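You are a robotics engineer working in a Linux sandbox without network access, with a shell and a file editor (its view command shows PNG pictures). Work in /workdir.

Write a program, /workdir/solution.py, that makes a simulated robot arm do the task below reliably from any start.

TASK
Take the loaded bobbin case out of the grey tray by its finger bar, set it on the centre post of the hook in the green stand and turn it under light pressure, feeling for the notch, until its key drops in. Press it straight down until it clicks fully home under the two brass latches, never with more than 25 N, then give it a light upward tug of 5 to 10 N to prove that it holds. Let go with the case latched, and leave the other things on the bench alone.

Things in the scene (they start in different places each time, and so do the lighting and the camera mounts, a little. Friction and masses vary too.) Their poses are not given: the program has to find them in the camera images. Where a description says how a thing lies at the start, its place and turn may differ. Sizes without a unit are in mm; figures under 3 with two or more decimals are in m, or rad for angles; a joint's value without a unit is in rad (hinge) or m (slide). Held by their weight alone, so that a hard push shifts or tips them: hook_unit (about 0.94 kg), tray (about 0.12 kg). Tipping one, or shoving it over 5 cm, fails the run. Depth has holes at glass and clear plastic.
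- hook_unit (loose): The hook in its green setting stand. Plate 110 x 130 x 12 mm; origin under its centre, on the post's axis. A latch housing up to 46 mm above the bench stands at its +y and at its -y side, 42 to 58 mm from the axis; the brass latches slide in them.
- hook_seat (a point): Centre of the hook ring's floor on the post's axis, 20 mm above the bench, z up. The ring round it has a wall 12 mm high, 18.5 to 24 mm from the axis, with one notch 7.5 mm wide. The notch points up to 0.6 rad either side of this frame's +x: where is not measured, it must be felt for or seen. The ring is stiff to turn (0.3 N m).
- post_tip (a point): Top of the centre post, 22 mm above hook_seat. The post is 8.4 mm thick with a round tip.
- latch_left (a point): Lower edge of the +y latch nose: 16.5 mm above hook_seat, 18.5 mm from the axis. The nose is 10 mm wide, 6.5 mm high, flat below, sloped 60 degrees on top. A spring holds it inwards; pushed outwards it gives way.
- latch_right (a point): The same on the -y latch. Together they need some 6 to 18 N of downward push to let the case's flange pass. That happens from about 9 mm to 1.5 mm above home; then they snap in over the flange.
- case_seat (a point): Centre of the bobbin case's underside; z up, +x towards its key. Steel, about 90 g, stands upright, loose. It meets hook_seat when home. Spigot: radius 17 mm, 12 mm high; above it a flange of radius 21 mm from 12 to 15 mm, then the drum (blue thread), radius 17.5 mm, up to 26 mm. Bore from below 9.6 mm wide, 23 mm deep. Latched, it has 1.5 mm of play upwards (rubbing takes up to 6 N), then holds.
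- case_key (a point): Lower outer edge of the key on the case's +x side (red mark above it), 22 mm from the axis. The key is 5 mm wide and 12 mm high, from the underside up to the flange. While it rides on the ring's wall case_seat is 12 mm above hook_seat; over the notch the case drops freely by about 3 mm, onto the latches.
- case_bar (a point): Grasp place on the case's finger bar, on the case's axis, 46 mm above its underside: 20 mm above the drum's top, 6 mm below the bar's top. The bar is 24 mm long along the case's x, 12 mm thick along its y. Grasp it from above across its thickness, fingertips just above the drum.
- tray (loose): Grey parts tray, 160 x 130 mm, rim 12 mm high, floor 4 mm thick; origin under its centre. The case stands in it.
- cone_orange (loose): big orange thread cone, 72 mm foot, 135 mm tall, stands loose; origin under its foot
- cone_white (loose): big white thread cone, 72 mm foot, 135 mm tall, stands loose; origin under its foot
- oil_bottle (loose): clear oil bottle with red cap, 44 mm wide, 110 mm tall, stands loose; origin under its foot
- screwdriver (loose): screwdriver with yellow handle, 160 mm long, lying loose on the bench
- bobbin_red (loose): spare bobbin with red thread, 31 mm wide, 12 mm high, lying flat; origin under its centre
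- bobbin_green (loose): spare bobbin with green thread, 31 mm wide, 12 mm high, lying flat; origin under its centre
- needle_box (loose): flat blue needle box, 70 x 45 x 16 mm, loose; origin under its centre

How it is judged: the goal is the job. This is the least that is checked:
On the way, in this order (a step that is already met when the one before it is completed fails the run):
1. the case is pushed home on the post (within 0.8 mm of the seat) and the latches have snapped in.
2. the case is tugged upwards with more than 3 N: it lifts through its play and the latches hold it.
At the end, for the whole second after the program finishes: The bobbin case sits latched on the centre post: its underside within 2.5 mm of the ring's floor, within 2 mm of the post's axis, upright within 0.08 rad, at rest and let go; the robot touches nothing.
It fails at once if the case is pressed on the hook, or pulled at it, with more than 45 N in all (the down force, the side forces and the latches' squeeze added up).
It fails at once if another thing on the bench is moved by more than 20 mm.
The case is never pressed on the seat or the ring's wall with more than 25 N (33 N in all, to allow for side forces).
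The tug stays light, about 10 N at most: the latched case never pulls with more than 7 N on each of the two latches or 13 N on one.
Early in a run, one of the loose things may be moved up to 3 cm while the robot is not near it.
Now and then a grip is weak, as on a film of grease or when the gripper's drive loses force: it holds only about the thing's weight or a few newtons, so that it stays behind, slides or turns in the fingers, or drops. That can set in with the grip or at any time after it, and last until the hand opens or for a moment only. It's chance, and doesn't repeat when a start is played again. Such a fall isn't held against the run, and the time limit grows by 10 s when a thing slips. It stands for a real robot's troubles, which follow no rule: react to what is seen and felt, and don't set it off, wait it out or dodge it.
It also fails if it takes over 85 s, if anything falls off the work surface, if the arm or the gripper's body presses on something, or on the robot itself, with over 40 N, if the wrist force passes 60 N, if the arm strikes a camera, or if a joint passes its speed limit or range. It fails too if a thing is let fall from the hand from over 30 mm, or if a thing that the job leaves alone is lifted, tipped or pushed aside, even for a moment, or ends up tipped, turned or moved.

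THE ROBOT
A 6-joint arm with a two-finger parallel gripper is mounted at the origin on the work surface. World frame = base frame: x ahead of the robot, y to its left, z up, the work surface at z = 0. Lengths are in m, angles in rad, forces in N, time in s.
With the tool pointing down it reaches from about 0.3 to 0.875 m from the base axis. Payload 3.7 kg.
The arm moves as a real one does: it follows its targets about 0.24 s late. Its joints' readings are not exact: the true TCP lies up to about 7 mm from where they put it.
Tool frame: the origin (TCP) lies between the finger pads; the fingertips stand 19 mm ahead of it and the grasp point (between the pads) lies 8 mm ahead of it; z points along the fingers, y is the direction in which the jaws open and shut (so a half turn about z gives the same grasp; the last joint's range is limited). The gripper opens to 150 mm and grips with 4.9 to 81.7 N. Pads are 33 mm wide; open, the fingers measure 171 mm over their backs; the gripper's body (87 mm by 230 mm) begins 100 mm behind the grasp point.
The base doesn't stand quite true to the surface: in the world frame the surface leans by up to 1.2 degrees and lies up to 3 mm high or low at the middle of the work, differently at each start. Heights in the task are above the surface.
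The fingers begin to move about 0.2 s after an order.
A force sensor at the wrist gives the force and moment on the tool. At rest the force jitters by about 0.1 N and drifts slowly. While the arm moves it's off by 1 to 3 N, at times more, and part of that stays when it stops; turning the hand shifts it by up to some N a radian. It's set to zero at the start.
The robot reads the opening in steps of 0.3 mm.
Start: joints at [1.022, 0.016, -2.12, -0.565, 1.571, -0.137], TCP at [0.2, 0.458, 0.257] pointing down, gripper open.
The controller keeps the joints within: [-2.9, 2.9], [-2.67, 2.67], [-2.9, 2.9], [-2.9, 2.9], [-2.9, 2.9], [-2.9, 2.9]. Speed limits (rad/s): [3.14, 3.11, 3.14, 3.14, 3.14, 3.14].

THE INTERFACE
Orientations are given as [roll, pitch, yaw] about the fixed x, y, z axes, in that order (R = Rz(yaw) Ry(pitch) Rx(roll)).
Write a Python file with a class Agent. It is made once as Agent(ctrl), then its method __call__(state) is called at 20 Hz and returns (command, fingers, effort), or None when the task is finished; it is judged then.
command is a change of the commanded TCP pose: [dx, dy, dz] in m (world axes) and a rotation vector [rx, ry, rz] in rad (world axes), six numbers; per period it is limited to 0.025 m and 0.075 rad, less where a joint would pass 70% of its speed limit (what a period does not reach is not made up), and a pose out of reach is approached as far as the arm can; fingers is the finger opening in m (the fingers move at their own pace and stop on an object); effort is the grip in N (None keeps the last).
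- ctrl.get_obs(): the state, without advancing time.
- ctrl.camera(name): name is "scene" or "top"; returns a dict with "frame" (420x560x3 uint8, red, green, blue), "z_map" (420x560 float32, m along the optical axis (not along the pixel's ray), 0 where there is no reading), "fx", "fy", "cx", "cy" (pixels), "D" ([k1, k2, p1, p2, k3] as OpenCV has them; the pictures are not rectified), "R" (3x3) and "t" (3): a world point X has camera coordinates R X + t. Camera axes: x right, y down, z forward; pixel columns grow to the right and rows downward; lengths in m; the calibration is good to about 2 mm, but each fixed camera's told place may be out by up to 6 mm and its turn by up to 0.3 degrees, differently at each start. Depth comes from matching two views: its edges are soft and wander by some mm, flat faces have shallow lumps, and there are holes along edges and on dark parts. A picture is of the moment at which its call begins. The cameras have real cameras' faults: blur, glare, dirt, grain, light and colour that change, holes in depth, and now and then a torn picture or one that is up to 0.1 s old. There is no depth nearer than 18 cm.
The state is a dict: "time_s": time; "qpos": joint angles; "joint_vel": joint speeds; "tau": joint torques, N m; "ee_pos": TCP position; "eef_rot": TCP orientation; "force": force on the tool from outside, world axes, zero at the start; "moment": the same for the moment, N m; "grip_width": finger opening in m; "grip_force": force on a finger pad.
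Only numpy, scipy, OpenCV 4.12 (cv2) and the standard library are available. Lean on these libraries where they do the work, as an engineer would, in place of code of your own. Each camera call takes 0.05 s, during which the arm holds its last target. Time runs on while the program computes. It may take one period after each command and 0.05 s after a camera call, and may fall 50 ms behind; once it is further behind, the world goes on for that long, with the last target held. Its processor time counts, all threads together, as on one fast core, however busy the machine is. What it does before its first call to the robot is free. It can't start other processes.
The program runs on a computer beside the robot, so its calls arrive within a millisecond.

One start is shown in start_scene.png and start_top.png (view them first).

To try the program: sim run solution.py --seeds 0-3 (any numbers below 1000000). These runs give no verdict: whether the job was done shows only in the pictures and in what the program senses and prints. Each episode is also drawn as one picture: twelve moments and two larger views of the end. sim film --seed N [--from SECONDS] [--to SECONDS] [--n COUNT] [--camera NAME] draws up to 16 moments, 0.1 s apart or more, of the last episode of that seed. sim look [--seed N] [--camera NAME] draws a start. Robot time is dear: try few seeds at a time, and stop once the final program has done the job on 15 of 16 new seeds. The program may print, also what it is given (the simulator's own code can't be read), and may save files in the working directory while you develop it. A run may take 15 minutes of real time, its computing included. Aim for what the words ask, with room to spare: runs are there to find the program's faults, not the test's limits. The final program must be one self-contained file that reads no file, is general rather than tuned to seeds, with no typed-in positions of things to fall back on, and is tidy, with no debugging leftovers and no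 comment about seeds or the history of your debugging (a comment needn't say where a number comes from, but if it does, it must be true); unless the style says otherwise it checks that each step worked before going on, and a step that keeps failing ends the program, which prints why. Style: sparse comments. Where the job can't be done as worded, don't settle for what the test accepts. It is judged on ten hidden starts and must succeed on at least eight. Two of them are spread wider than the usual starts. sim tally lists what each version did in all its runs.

View /workdir/start_scene.png

View /workdir/start_top.png

```bash
cd /workdir; ls -la; sim --help; sim run --help; sim look --help; sim film --help; nproc; python3 -c "import cv2,scipy,numpy;print(cv2.__version__,scipy.__version__,numpy.__version__)"; python3 -c "import matplotlib"
```

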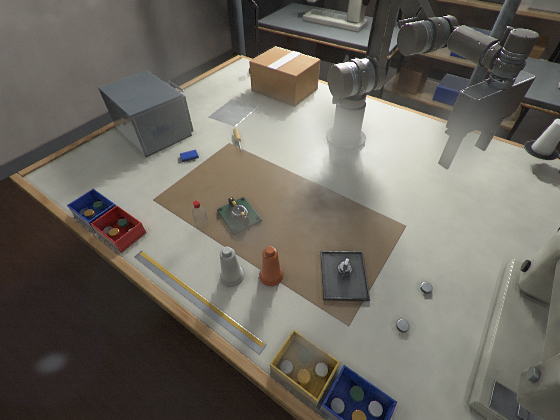

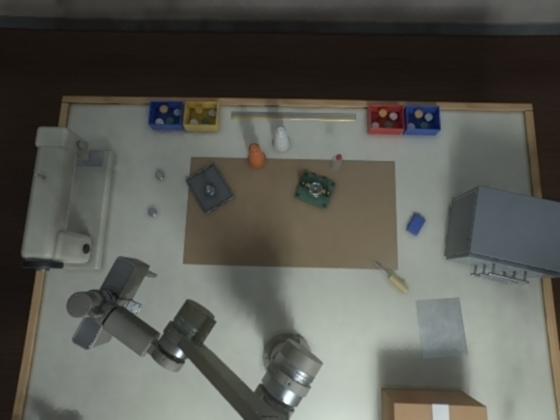

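```text
total 604
drwxr-xr-x  3 agent agent   4096 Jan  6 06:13 .
drwxr-xr-x 23 root  root    4096 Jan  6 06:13 ..
drwxr-xr-x  2 agent agent   4096 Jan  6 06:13 pics
-rw-r--r--  1 agent agent 376418 Jan  1  1970 start_scene.png
-rw-r--r--  1 agent agent 228650 Jan  1  1970 start_top.png
usage: sim [-h] {run,look,film,tally} ...

positional arguments:
  {run,look,film,tally}

options:
  -h, --help            show this help message and exit
usage: sim run [-h] [--seeds SEEDS] [--film] program

positional arguments:
  program

options:
  -h, --help     show this help message and exit
  --seeds SEEDS
  --film
usage: sim look [-h] [--seed SEED] [--camera CAMERA]

options:
  -h, --help       show this help message and exit
  --seed SEED
  --camera CAMERA
usage: sim film [-h] [--seed SEED] [--from START] [--to STOP] [--n N]
                [--camera CAMERA]

options:
  -h, --help       show this help message and exit
  --seed SEED
  --from START
  --to STOP
  --n N
  --camera CAMERA
4
4.12.0 1.16.1 2.3.5
Traceback (most recent call last):
  File "<string>", line 1, in <module>
    import matplotlib
ModuleNotFoundError: No module named 'matplotlib'
```

```bash
cd /workdir; mkdir -p data; cat > probe.py <<'E'
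import numpy as np, pickle, time, os
class Agent:
    def __init__(s, ctrl):
        s.c=ctrl
    def __call__(s, st):
        fr={'scene':[], 'top':[]}
        for i in range(6):
            for n in fr: fr[n].append(s.c.camera(n))
        k=len([f for f in os.listdir('data') if f.startswith('p')])
        pickle.dump((st,fr),open('data/p%d_%d.pkl'%(k,os.getpid()),'wb'))
        print(st)
        for n in fr: print({k:v for k,v in fr[n][0].items() if k not in('frame','z_map')})
        return None
E
sim run probe.py --seeds 0-1; ls -la data pics; sim tally
```

```text
seed 0: ran (1.9 s)
  peaks (forces smoothed over 0.04 s; joint_speed as a share of its limit): {'wrist_N': 0.04, 'joint_speed': 0.0}
  printed:
    {'time_s': 0.0, 'qpos': array([ 1.02219499,  0.01616728, -2.11963028, -0.56427088,  1.57080598,
           -0.13681656]), 'joint_vel': array([ 1.83214751e-03, -3.43563709e-03, -3.43779839e-03, -8.69796615e-04,
           -3.32376718e-03,  2.41557665e-05]), 'tau': array([ -0.02172867, -21.05350424,  18.2357999 ,  -4.81174558,
            -0.02737592,   0.02128216]), 'ee_pos': array([0.20001993, 0.45806912, 0.25728554]), 'eef_rot': array([-3.14148348e+00,  7.22214912e-04,  1.15901159e+00]), 'force': array([0., 0., 0.]), 'moment': array([-2.87080981e-05, -4.03932112e-04,  2.44342735e-04]), 'grip_force': 0.0, 'grip_width': 0.149894}
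    {'fx': 320.88875, 'fy': 320.94125, 'cx': 280.62, 'cy': 202.71, 'D': array([-3.283e-02,  3.659e-02, -2.300e-04,  3.000e-05, -1.260e-02]), 'R': array([[-0.58606319,  0.8100824 ,  0.01721736],
           [ 0.59963076,  0.44790497, -0.66319235],
           [-0.54495219, -0.37834856, -0.74825094]]), 't': array([ 0.27930299, -0.28889784,  1.43017772])}
    {'fx': 370.37, 'fy': 370.37, 'cx': 279.5, 'cy': 209.5, 'D': array([-0.05,  0.06,  0.  ,  0.  ,  0.  ]), 'R': array([[-0.00729044, -0.99992411, -0.00993142],
           [-0.98104393,  0.00907538, -0.19357284],
           [ 0.19364828,  0.00833193, -0.98103564]]), 't': array([0.0188456 , 0.53752267, 1.28918244])}
seed 1: ran (1.9 s)
  peaks (forces smoothed over 0.04 s; joint_speed as a share of its limit): {'wrist_N': 0.02, 'joint_speed': 0.0}
  printed:
    {'time_s': 0.0, 'qpos': array([ 1.02220757,  0.01640187, -2.11962461, -0.56427682,  1.57081167,
           -0.13679629]), 'joint_vel': array([-0.00063533,  0.00065639, -0.00294586, -0.00039692,  0.00400409,
            0.0032857 ]), 'tau': array([ -0.23353019, -16.95135385,  18.38470343,  -4.8296879 ,
             0.02142188,   0.0495239 ]), 'ee_pos': array([0.20001287, 0.45807232, 0.25717342]), 'eef_rot': array([-3.14144745e+00,  9.42335414e-04,  1.15900392e+00]), 'force': array([0., 0., 0.]), 'moment': array([0.0046818 , 0.00312102, 0.00176415]), 'grip_force': 0.0, 'grip_width': 0.149894}
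    {'fx': 320.88875, 'fy': 320.94125, 'cx': 280.62, 'cy': 202.71, 'D': array([-3.283e-02,  3.659e-02, -2.300e-04,  3.000e-05, -1.260e-02]), 'R': array([[-0.55587011,  0.83113916,  0.0147008 ],
           [ 0.60048061,  0.4137081 , -0.68430157],
           [-0.57483168, -0.37155524, -0.72905092]]), 't': array([ 0.2572042 , -0.29974556,  1.40813317])}
    {'fx': 370.37, 'fy': 370.37, 'cx': 279.5, 'cy': 209.5, 'D': array([-0.05,  0.06,  0.  ,  0.  ,  0.  ]), 'R': array([[-3.87110019e-02, -9.99222382e-01, -7.48934371e-03],
           [-9.82070695e-01,  3.94282133e-02, -1.84343611e-01],
           [ 1.84495553e-01,  2.18939116e-04, -9.82833324e-01]]), 't': array([0.05190833, 0.53311386, 1.31548309])}
2 run
data:
total 38608
drwxr-xr-x 2 agent agent     4096 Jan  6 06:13 .
drwxr-xr-x 4 agent agent     4096 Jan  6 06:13 ..
-rw-r--r-- 1 agent agent 19762183 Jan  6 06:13 p0_894.pkl
-rw-r--r-- 1 agent agent 19762183 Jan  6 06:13 p1_895.pkl

pics:
total 8
drwxr-xr-x 2 agent agent 4096 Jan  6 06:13 .
drwxr-xr-x 4 agent agent 4096 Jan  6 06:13 ..
version 1, probe.py: 2 runs, on seeds 0-1; peak wrist force 0 N, highest fall 0 mm, largest shift of a thing to be left alone 0 mm
The program as it stands hasn't run.
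```

```bash
cd /workdir; cat > v1.py <<'E'
import numpy as np, pickle, cv2, glob
rows=[]
for f in sorted(glob.glob('data/p*.pkl')):
    st,fr=pickle.load(open(f,'rb'))
    for n in fr:
        c=fr[n][0]
        print(n,-c['R'].T@c['t'])
        im=np.mean([x['frame'] for x in fr[n]],0).astype(np.uint8)
        cv2.imwrite('pics/%s_%s.png'%(f[5:7],n),cv2.resize(im[:,:,::-1],None,fx=2.5,fy=2.5,interpolation=cv2.INTER_CUBIC))
        z=np.array([x['z_map'] for x in fr[n]]); z[z==0]=np.nan
        print('temporal sd',np.nanmedian(np.nanstd(z,0)),np.isnan(z).mean())
        K=np.array([[c['fx'],0,c['cx']],[0,c['fy'],c['cy']],[0,0,1]])
        uv=np.stack(np.meshgrid(np.arange(560.),np.arange(420.)),-1).reshape(-1,1,2)
        r=cv2.undistortPoints(uv,K,c['D']).reshape(420,560,2)
        r=np.dstack([r,np.ones((420,560))])
        P=(r*np.nanmean(z,0)[...,None]-c['t'])@c['R']
        h=np.nan_to_num((P[...,2]+.015)/.08,nan=0)
        cm=cv2.applyColorMap((np.clip(h,0,1)*255).astype(np.uint8),cv2.COLORMAP_TURBO); cm[np.isnan(P[...,2])]=0
        cv2.imwrite('pics/%s_%s_h.png'%(f[5:7],n),cv2.resize(cm,None,fx=2.5,fy=2.5,interpolation=cv2.INTER_NEAREST))
E
python3 v1.py 2>&1 | grep -v Warn
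```

View /workdir/pics/p0_top.png

View /workdir/pics/p0_top_h.png

View /workdir/pics/p0_scene.png

View /workdir/pics/p0_scene_h.png

```text
  var = nanvar(a, axis=axis, dtype=dtype, out=out, ddof=ddof,
  P=(r*np.nanmean(z,0)[...,None]-c['t'])@c['R']
scene [1.11629972 0.44424603 0.87372813]
temporal sd 0.0031689457 0.09348639455782314
top [0.27782278 0.00322457 1.36897087]
temporal sd 0.0029724515 0.03433673469387755
scene [1.13240307 0.43343394 0.81770332]
temporal sd 0.0030018461 0.09640022675736962
top [0.28286414 0.03056023 1.39156551]
temporal sd 0.0030279683 0.031669501133786845
```

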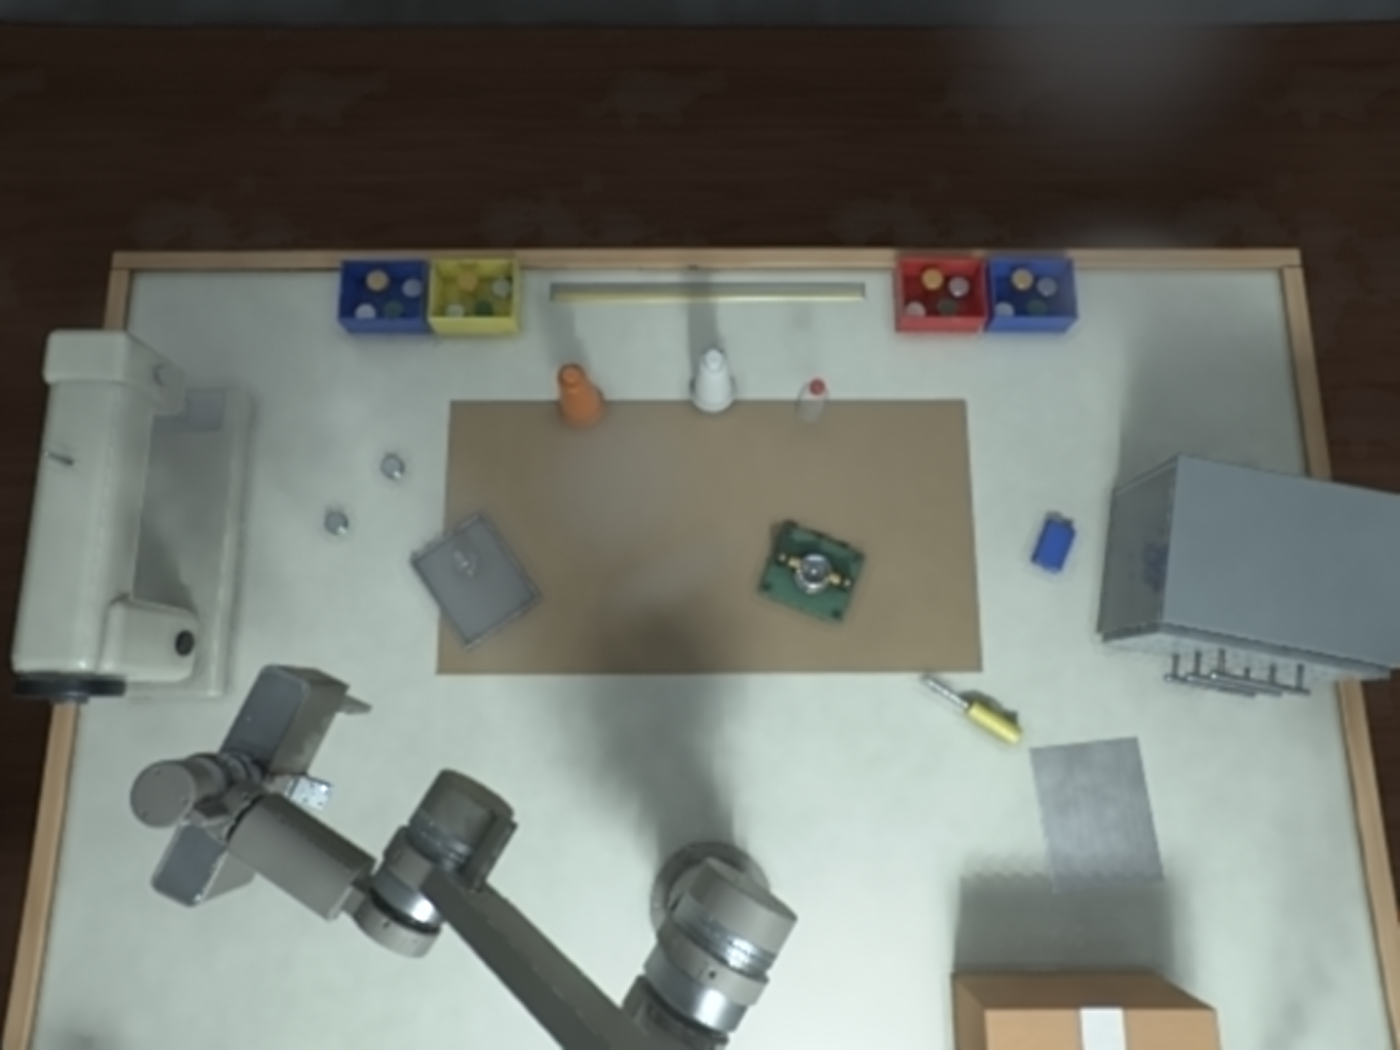

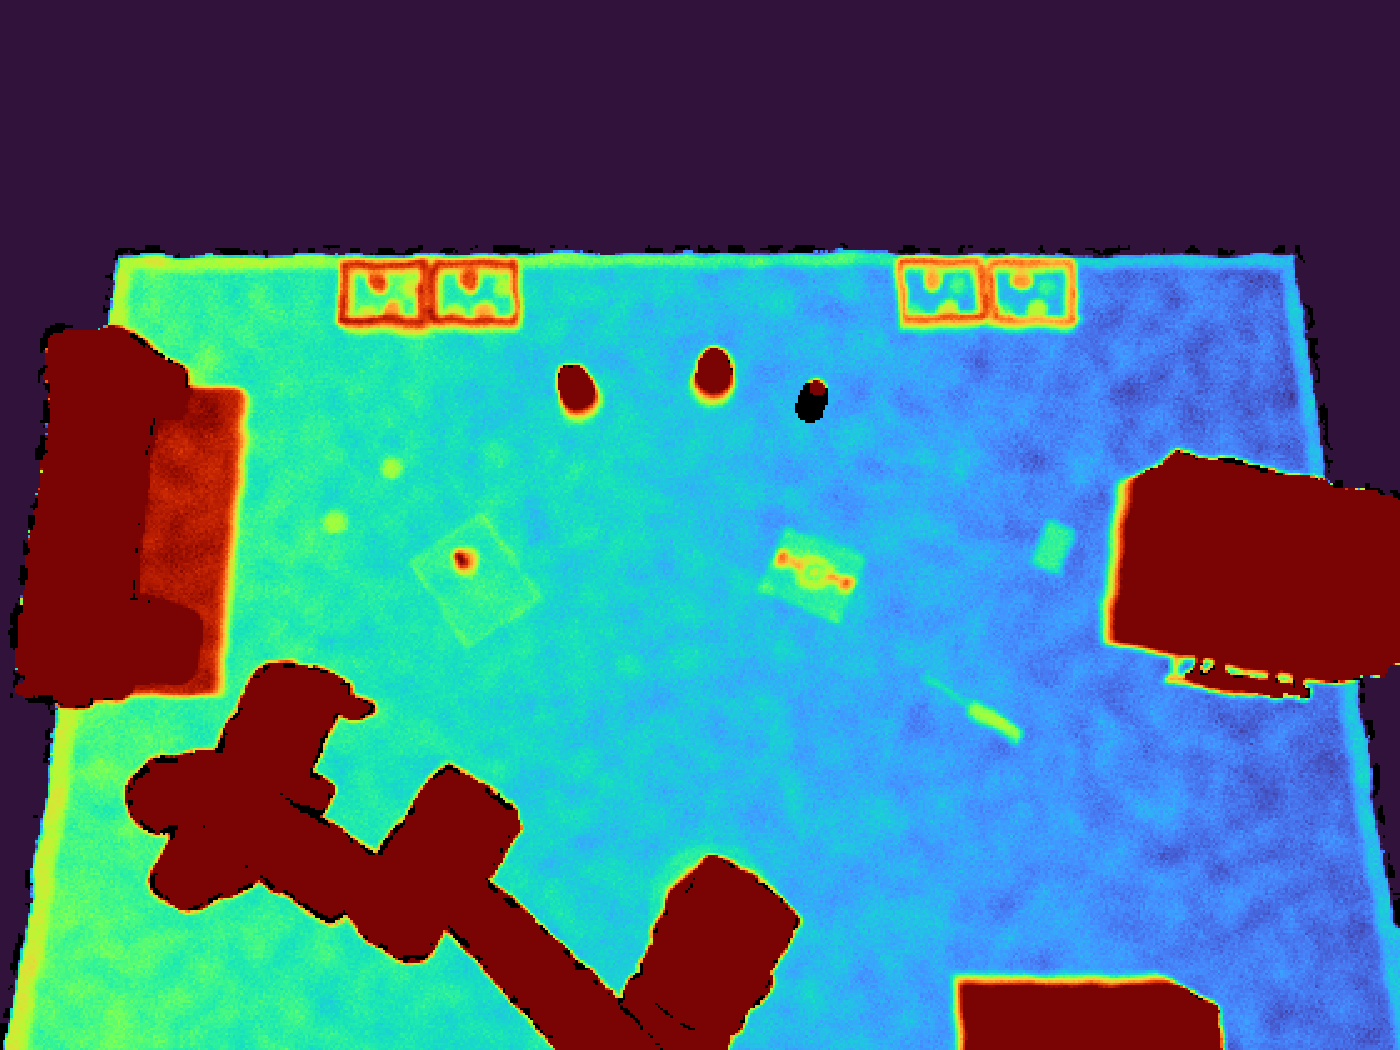

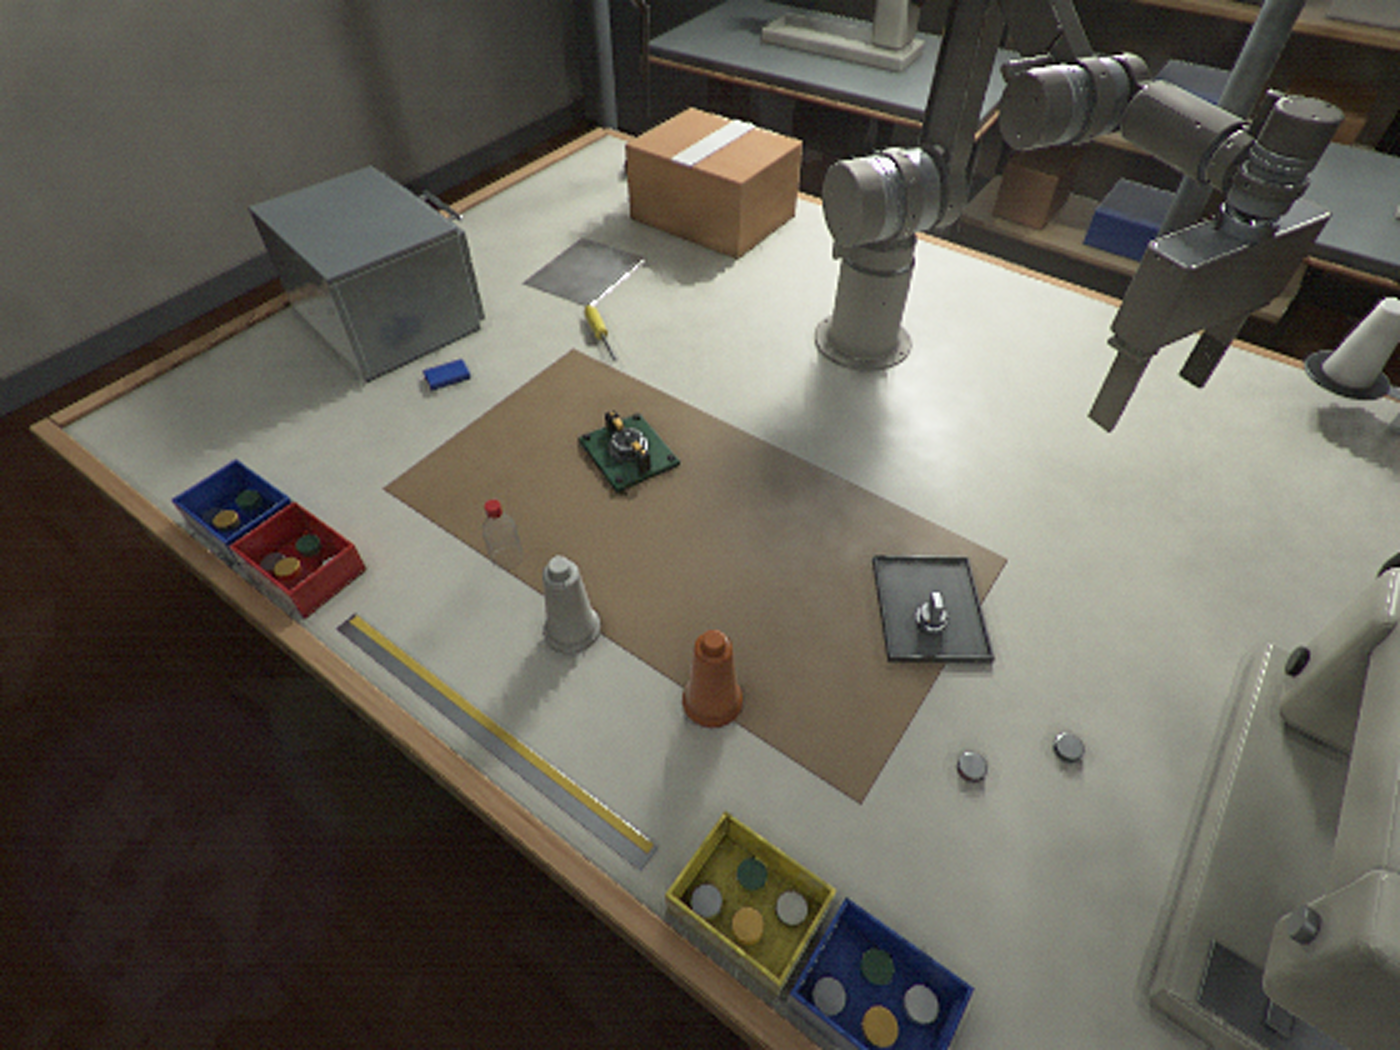

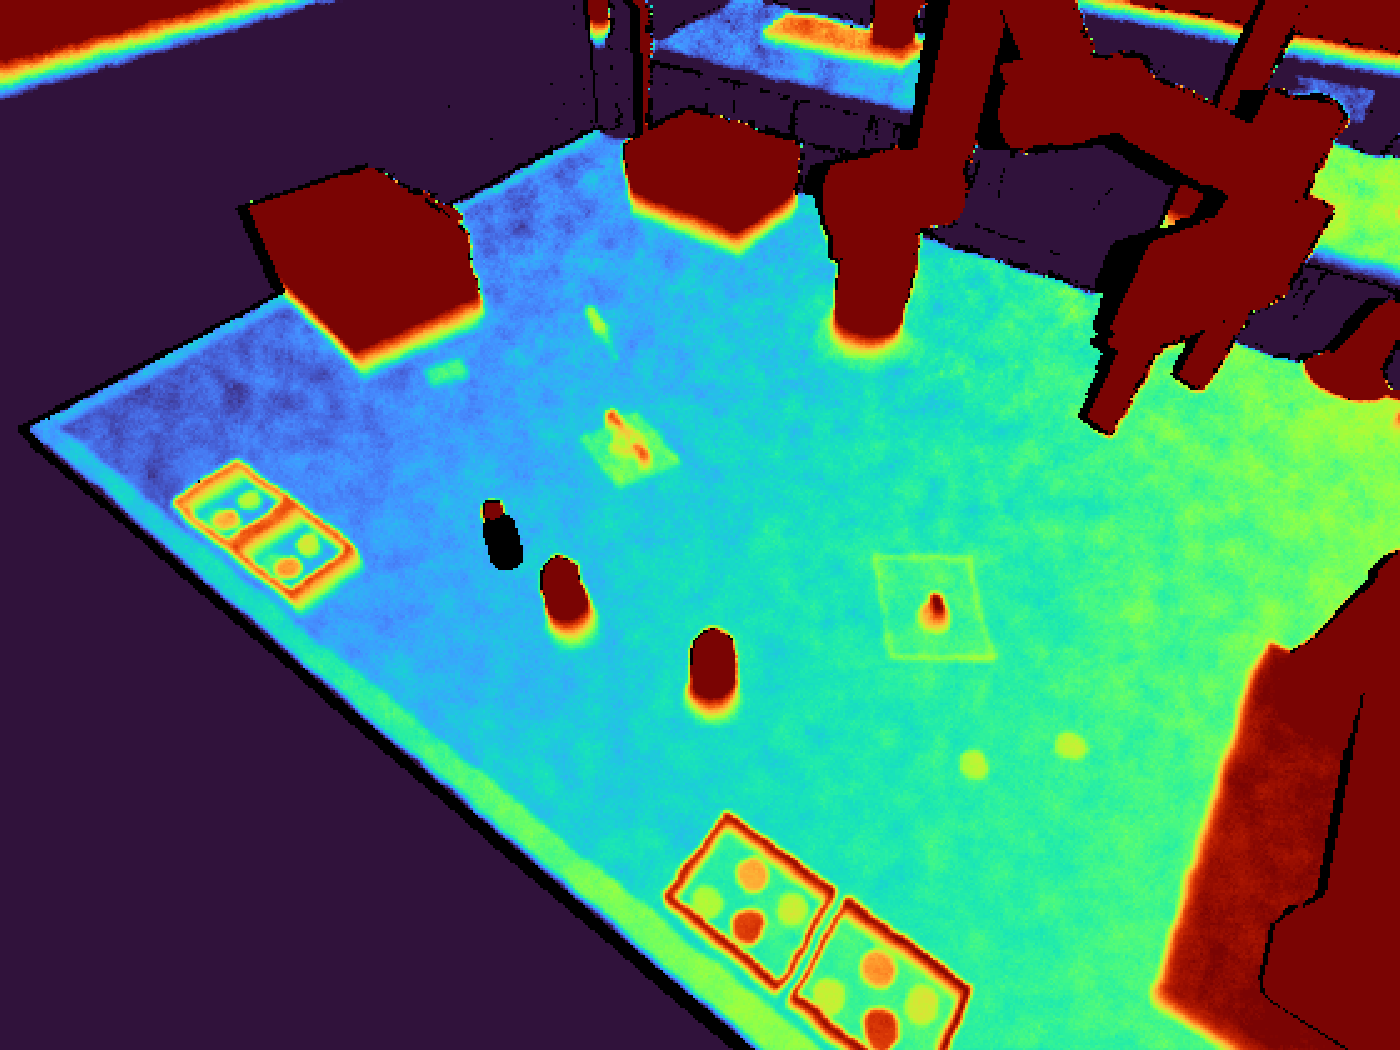

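```bash
cd /workdir; cat > v2.py <<'E'
import numpy as np, pickle, cv2, glob
f=sorted(glob.glob('data/p0*.pkl'))[0]
st,fr=pickle.load(open(f,'rb'))
out=[]
for n,pts in (('top',[(186,225),(325,229)]),('scene',[(373,244),(252,178)])):
    im=np.mean([x['frame'] for x in fr[n]],0).astype(np.uint8)
    row=[]
    for k,(u,v) in enumerate(pts):
        r=14 if k==0 else 26
        row.append(cv2.resize(im[v-r:v+r,u-r:u+r,::-1],(500,500),interpolation=cv2.INTER_CUBIC))
        if k==0: row.append(cv2.resize(fr[n][0]['frame'][v-r:v+r,u-r:u+r,::-1],(500,500),interpolation=cv2.INTER_NEAREST))
    out.append(np.hstack(row))
cv2.imwrite('pics/z.png',np.vstack(out))
E
python3 v2.py; for s in 2 3; do sim look --seed $s; done; sim look --camera foo; ls pics
```

View /workdir/pics/z.png

```text
picture: /workdir/pics/look_1.png
picture: /workdir/pics/look_2.png
look_1.png
look_2.png
p0_scene.png
p0_scene_h.png
p0_top.png
p0_top_h.png
p1_scene.png
p1_scene_h.png
p1_top.png
p1_top_h.png
z.png
refused: cameras: scene, top
```

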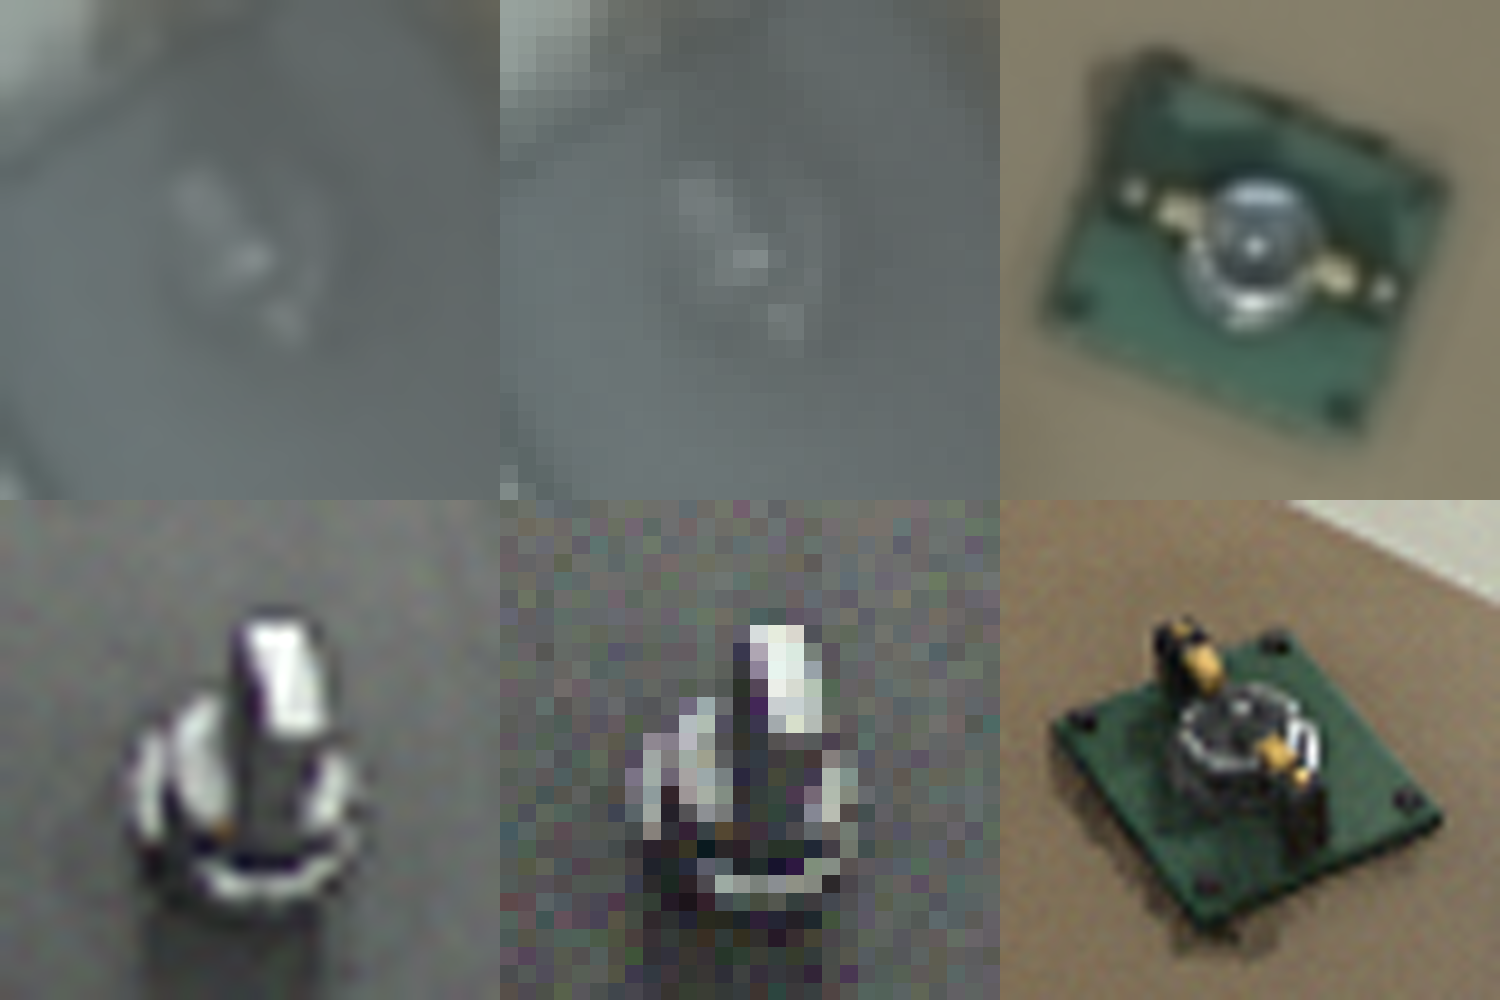

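```bash
cd /workdir; sed -i 's/range(6)/range(10)/; /print/d' probe.py; sed -i "s/s.c.camera(n))/s.c.camera(n))/" probe.py; sim run probe.py --seeds 2-9 | tail -3; ls data; cat > v3.py <<'E'
import numpy as np, pickle, cv2, glob
T=[];S=[]
for f in sorted(glob.glob('data/p*.pkl')):
    st,fr=pickle.load(open(f,'rb'))
    im=np.mean([x['frame'] for x in fr['top']],0).astype(np.uint8)
    T.append(cv2.resize(im[120:300,140:440,::-1],None,fx=2,fy=2,interpolation=cv2.INTER_CUBIC))
    im=np.mean([x['frame'] for x in fr['scene']],0).astype(np.uint8)
    S.append(cv2.resize(im[140:320,140:440,::-1],None,fx=2,fy=2,interpolation=cv2.INTER_CUBIC))
for n,L in(('T',T),('S',S)):
    L=L[1:]
    cv2.imwrite('pics/%s.png'%n,np.vstack([np.hstack(L[i:i+3]) for i in (0,3,6)]))
E
python3 v3.py
```

View /workdir/pics/T.png

View /workdir/pics/S.png

```text
seed 9: ran (2.4 s, 0.1 s of it while the program computed)
  peaks (forces smoothed over 0.04 s; joint_speed as a share of its limit): {'wrist_N': 0.03, 'joint_speed': 0.0}
8 run
p0_894.pkl
p1_895.pkl
p2_2384.pkl
p3_2383.pkl
p4_2387.pkl
p5_2385.pkl
p6_6482.pkl
p7_6485.pkl
p8_6479.pkl
p9_6488.pkl
```

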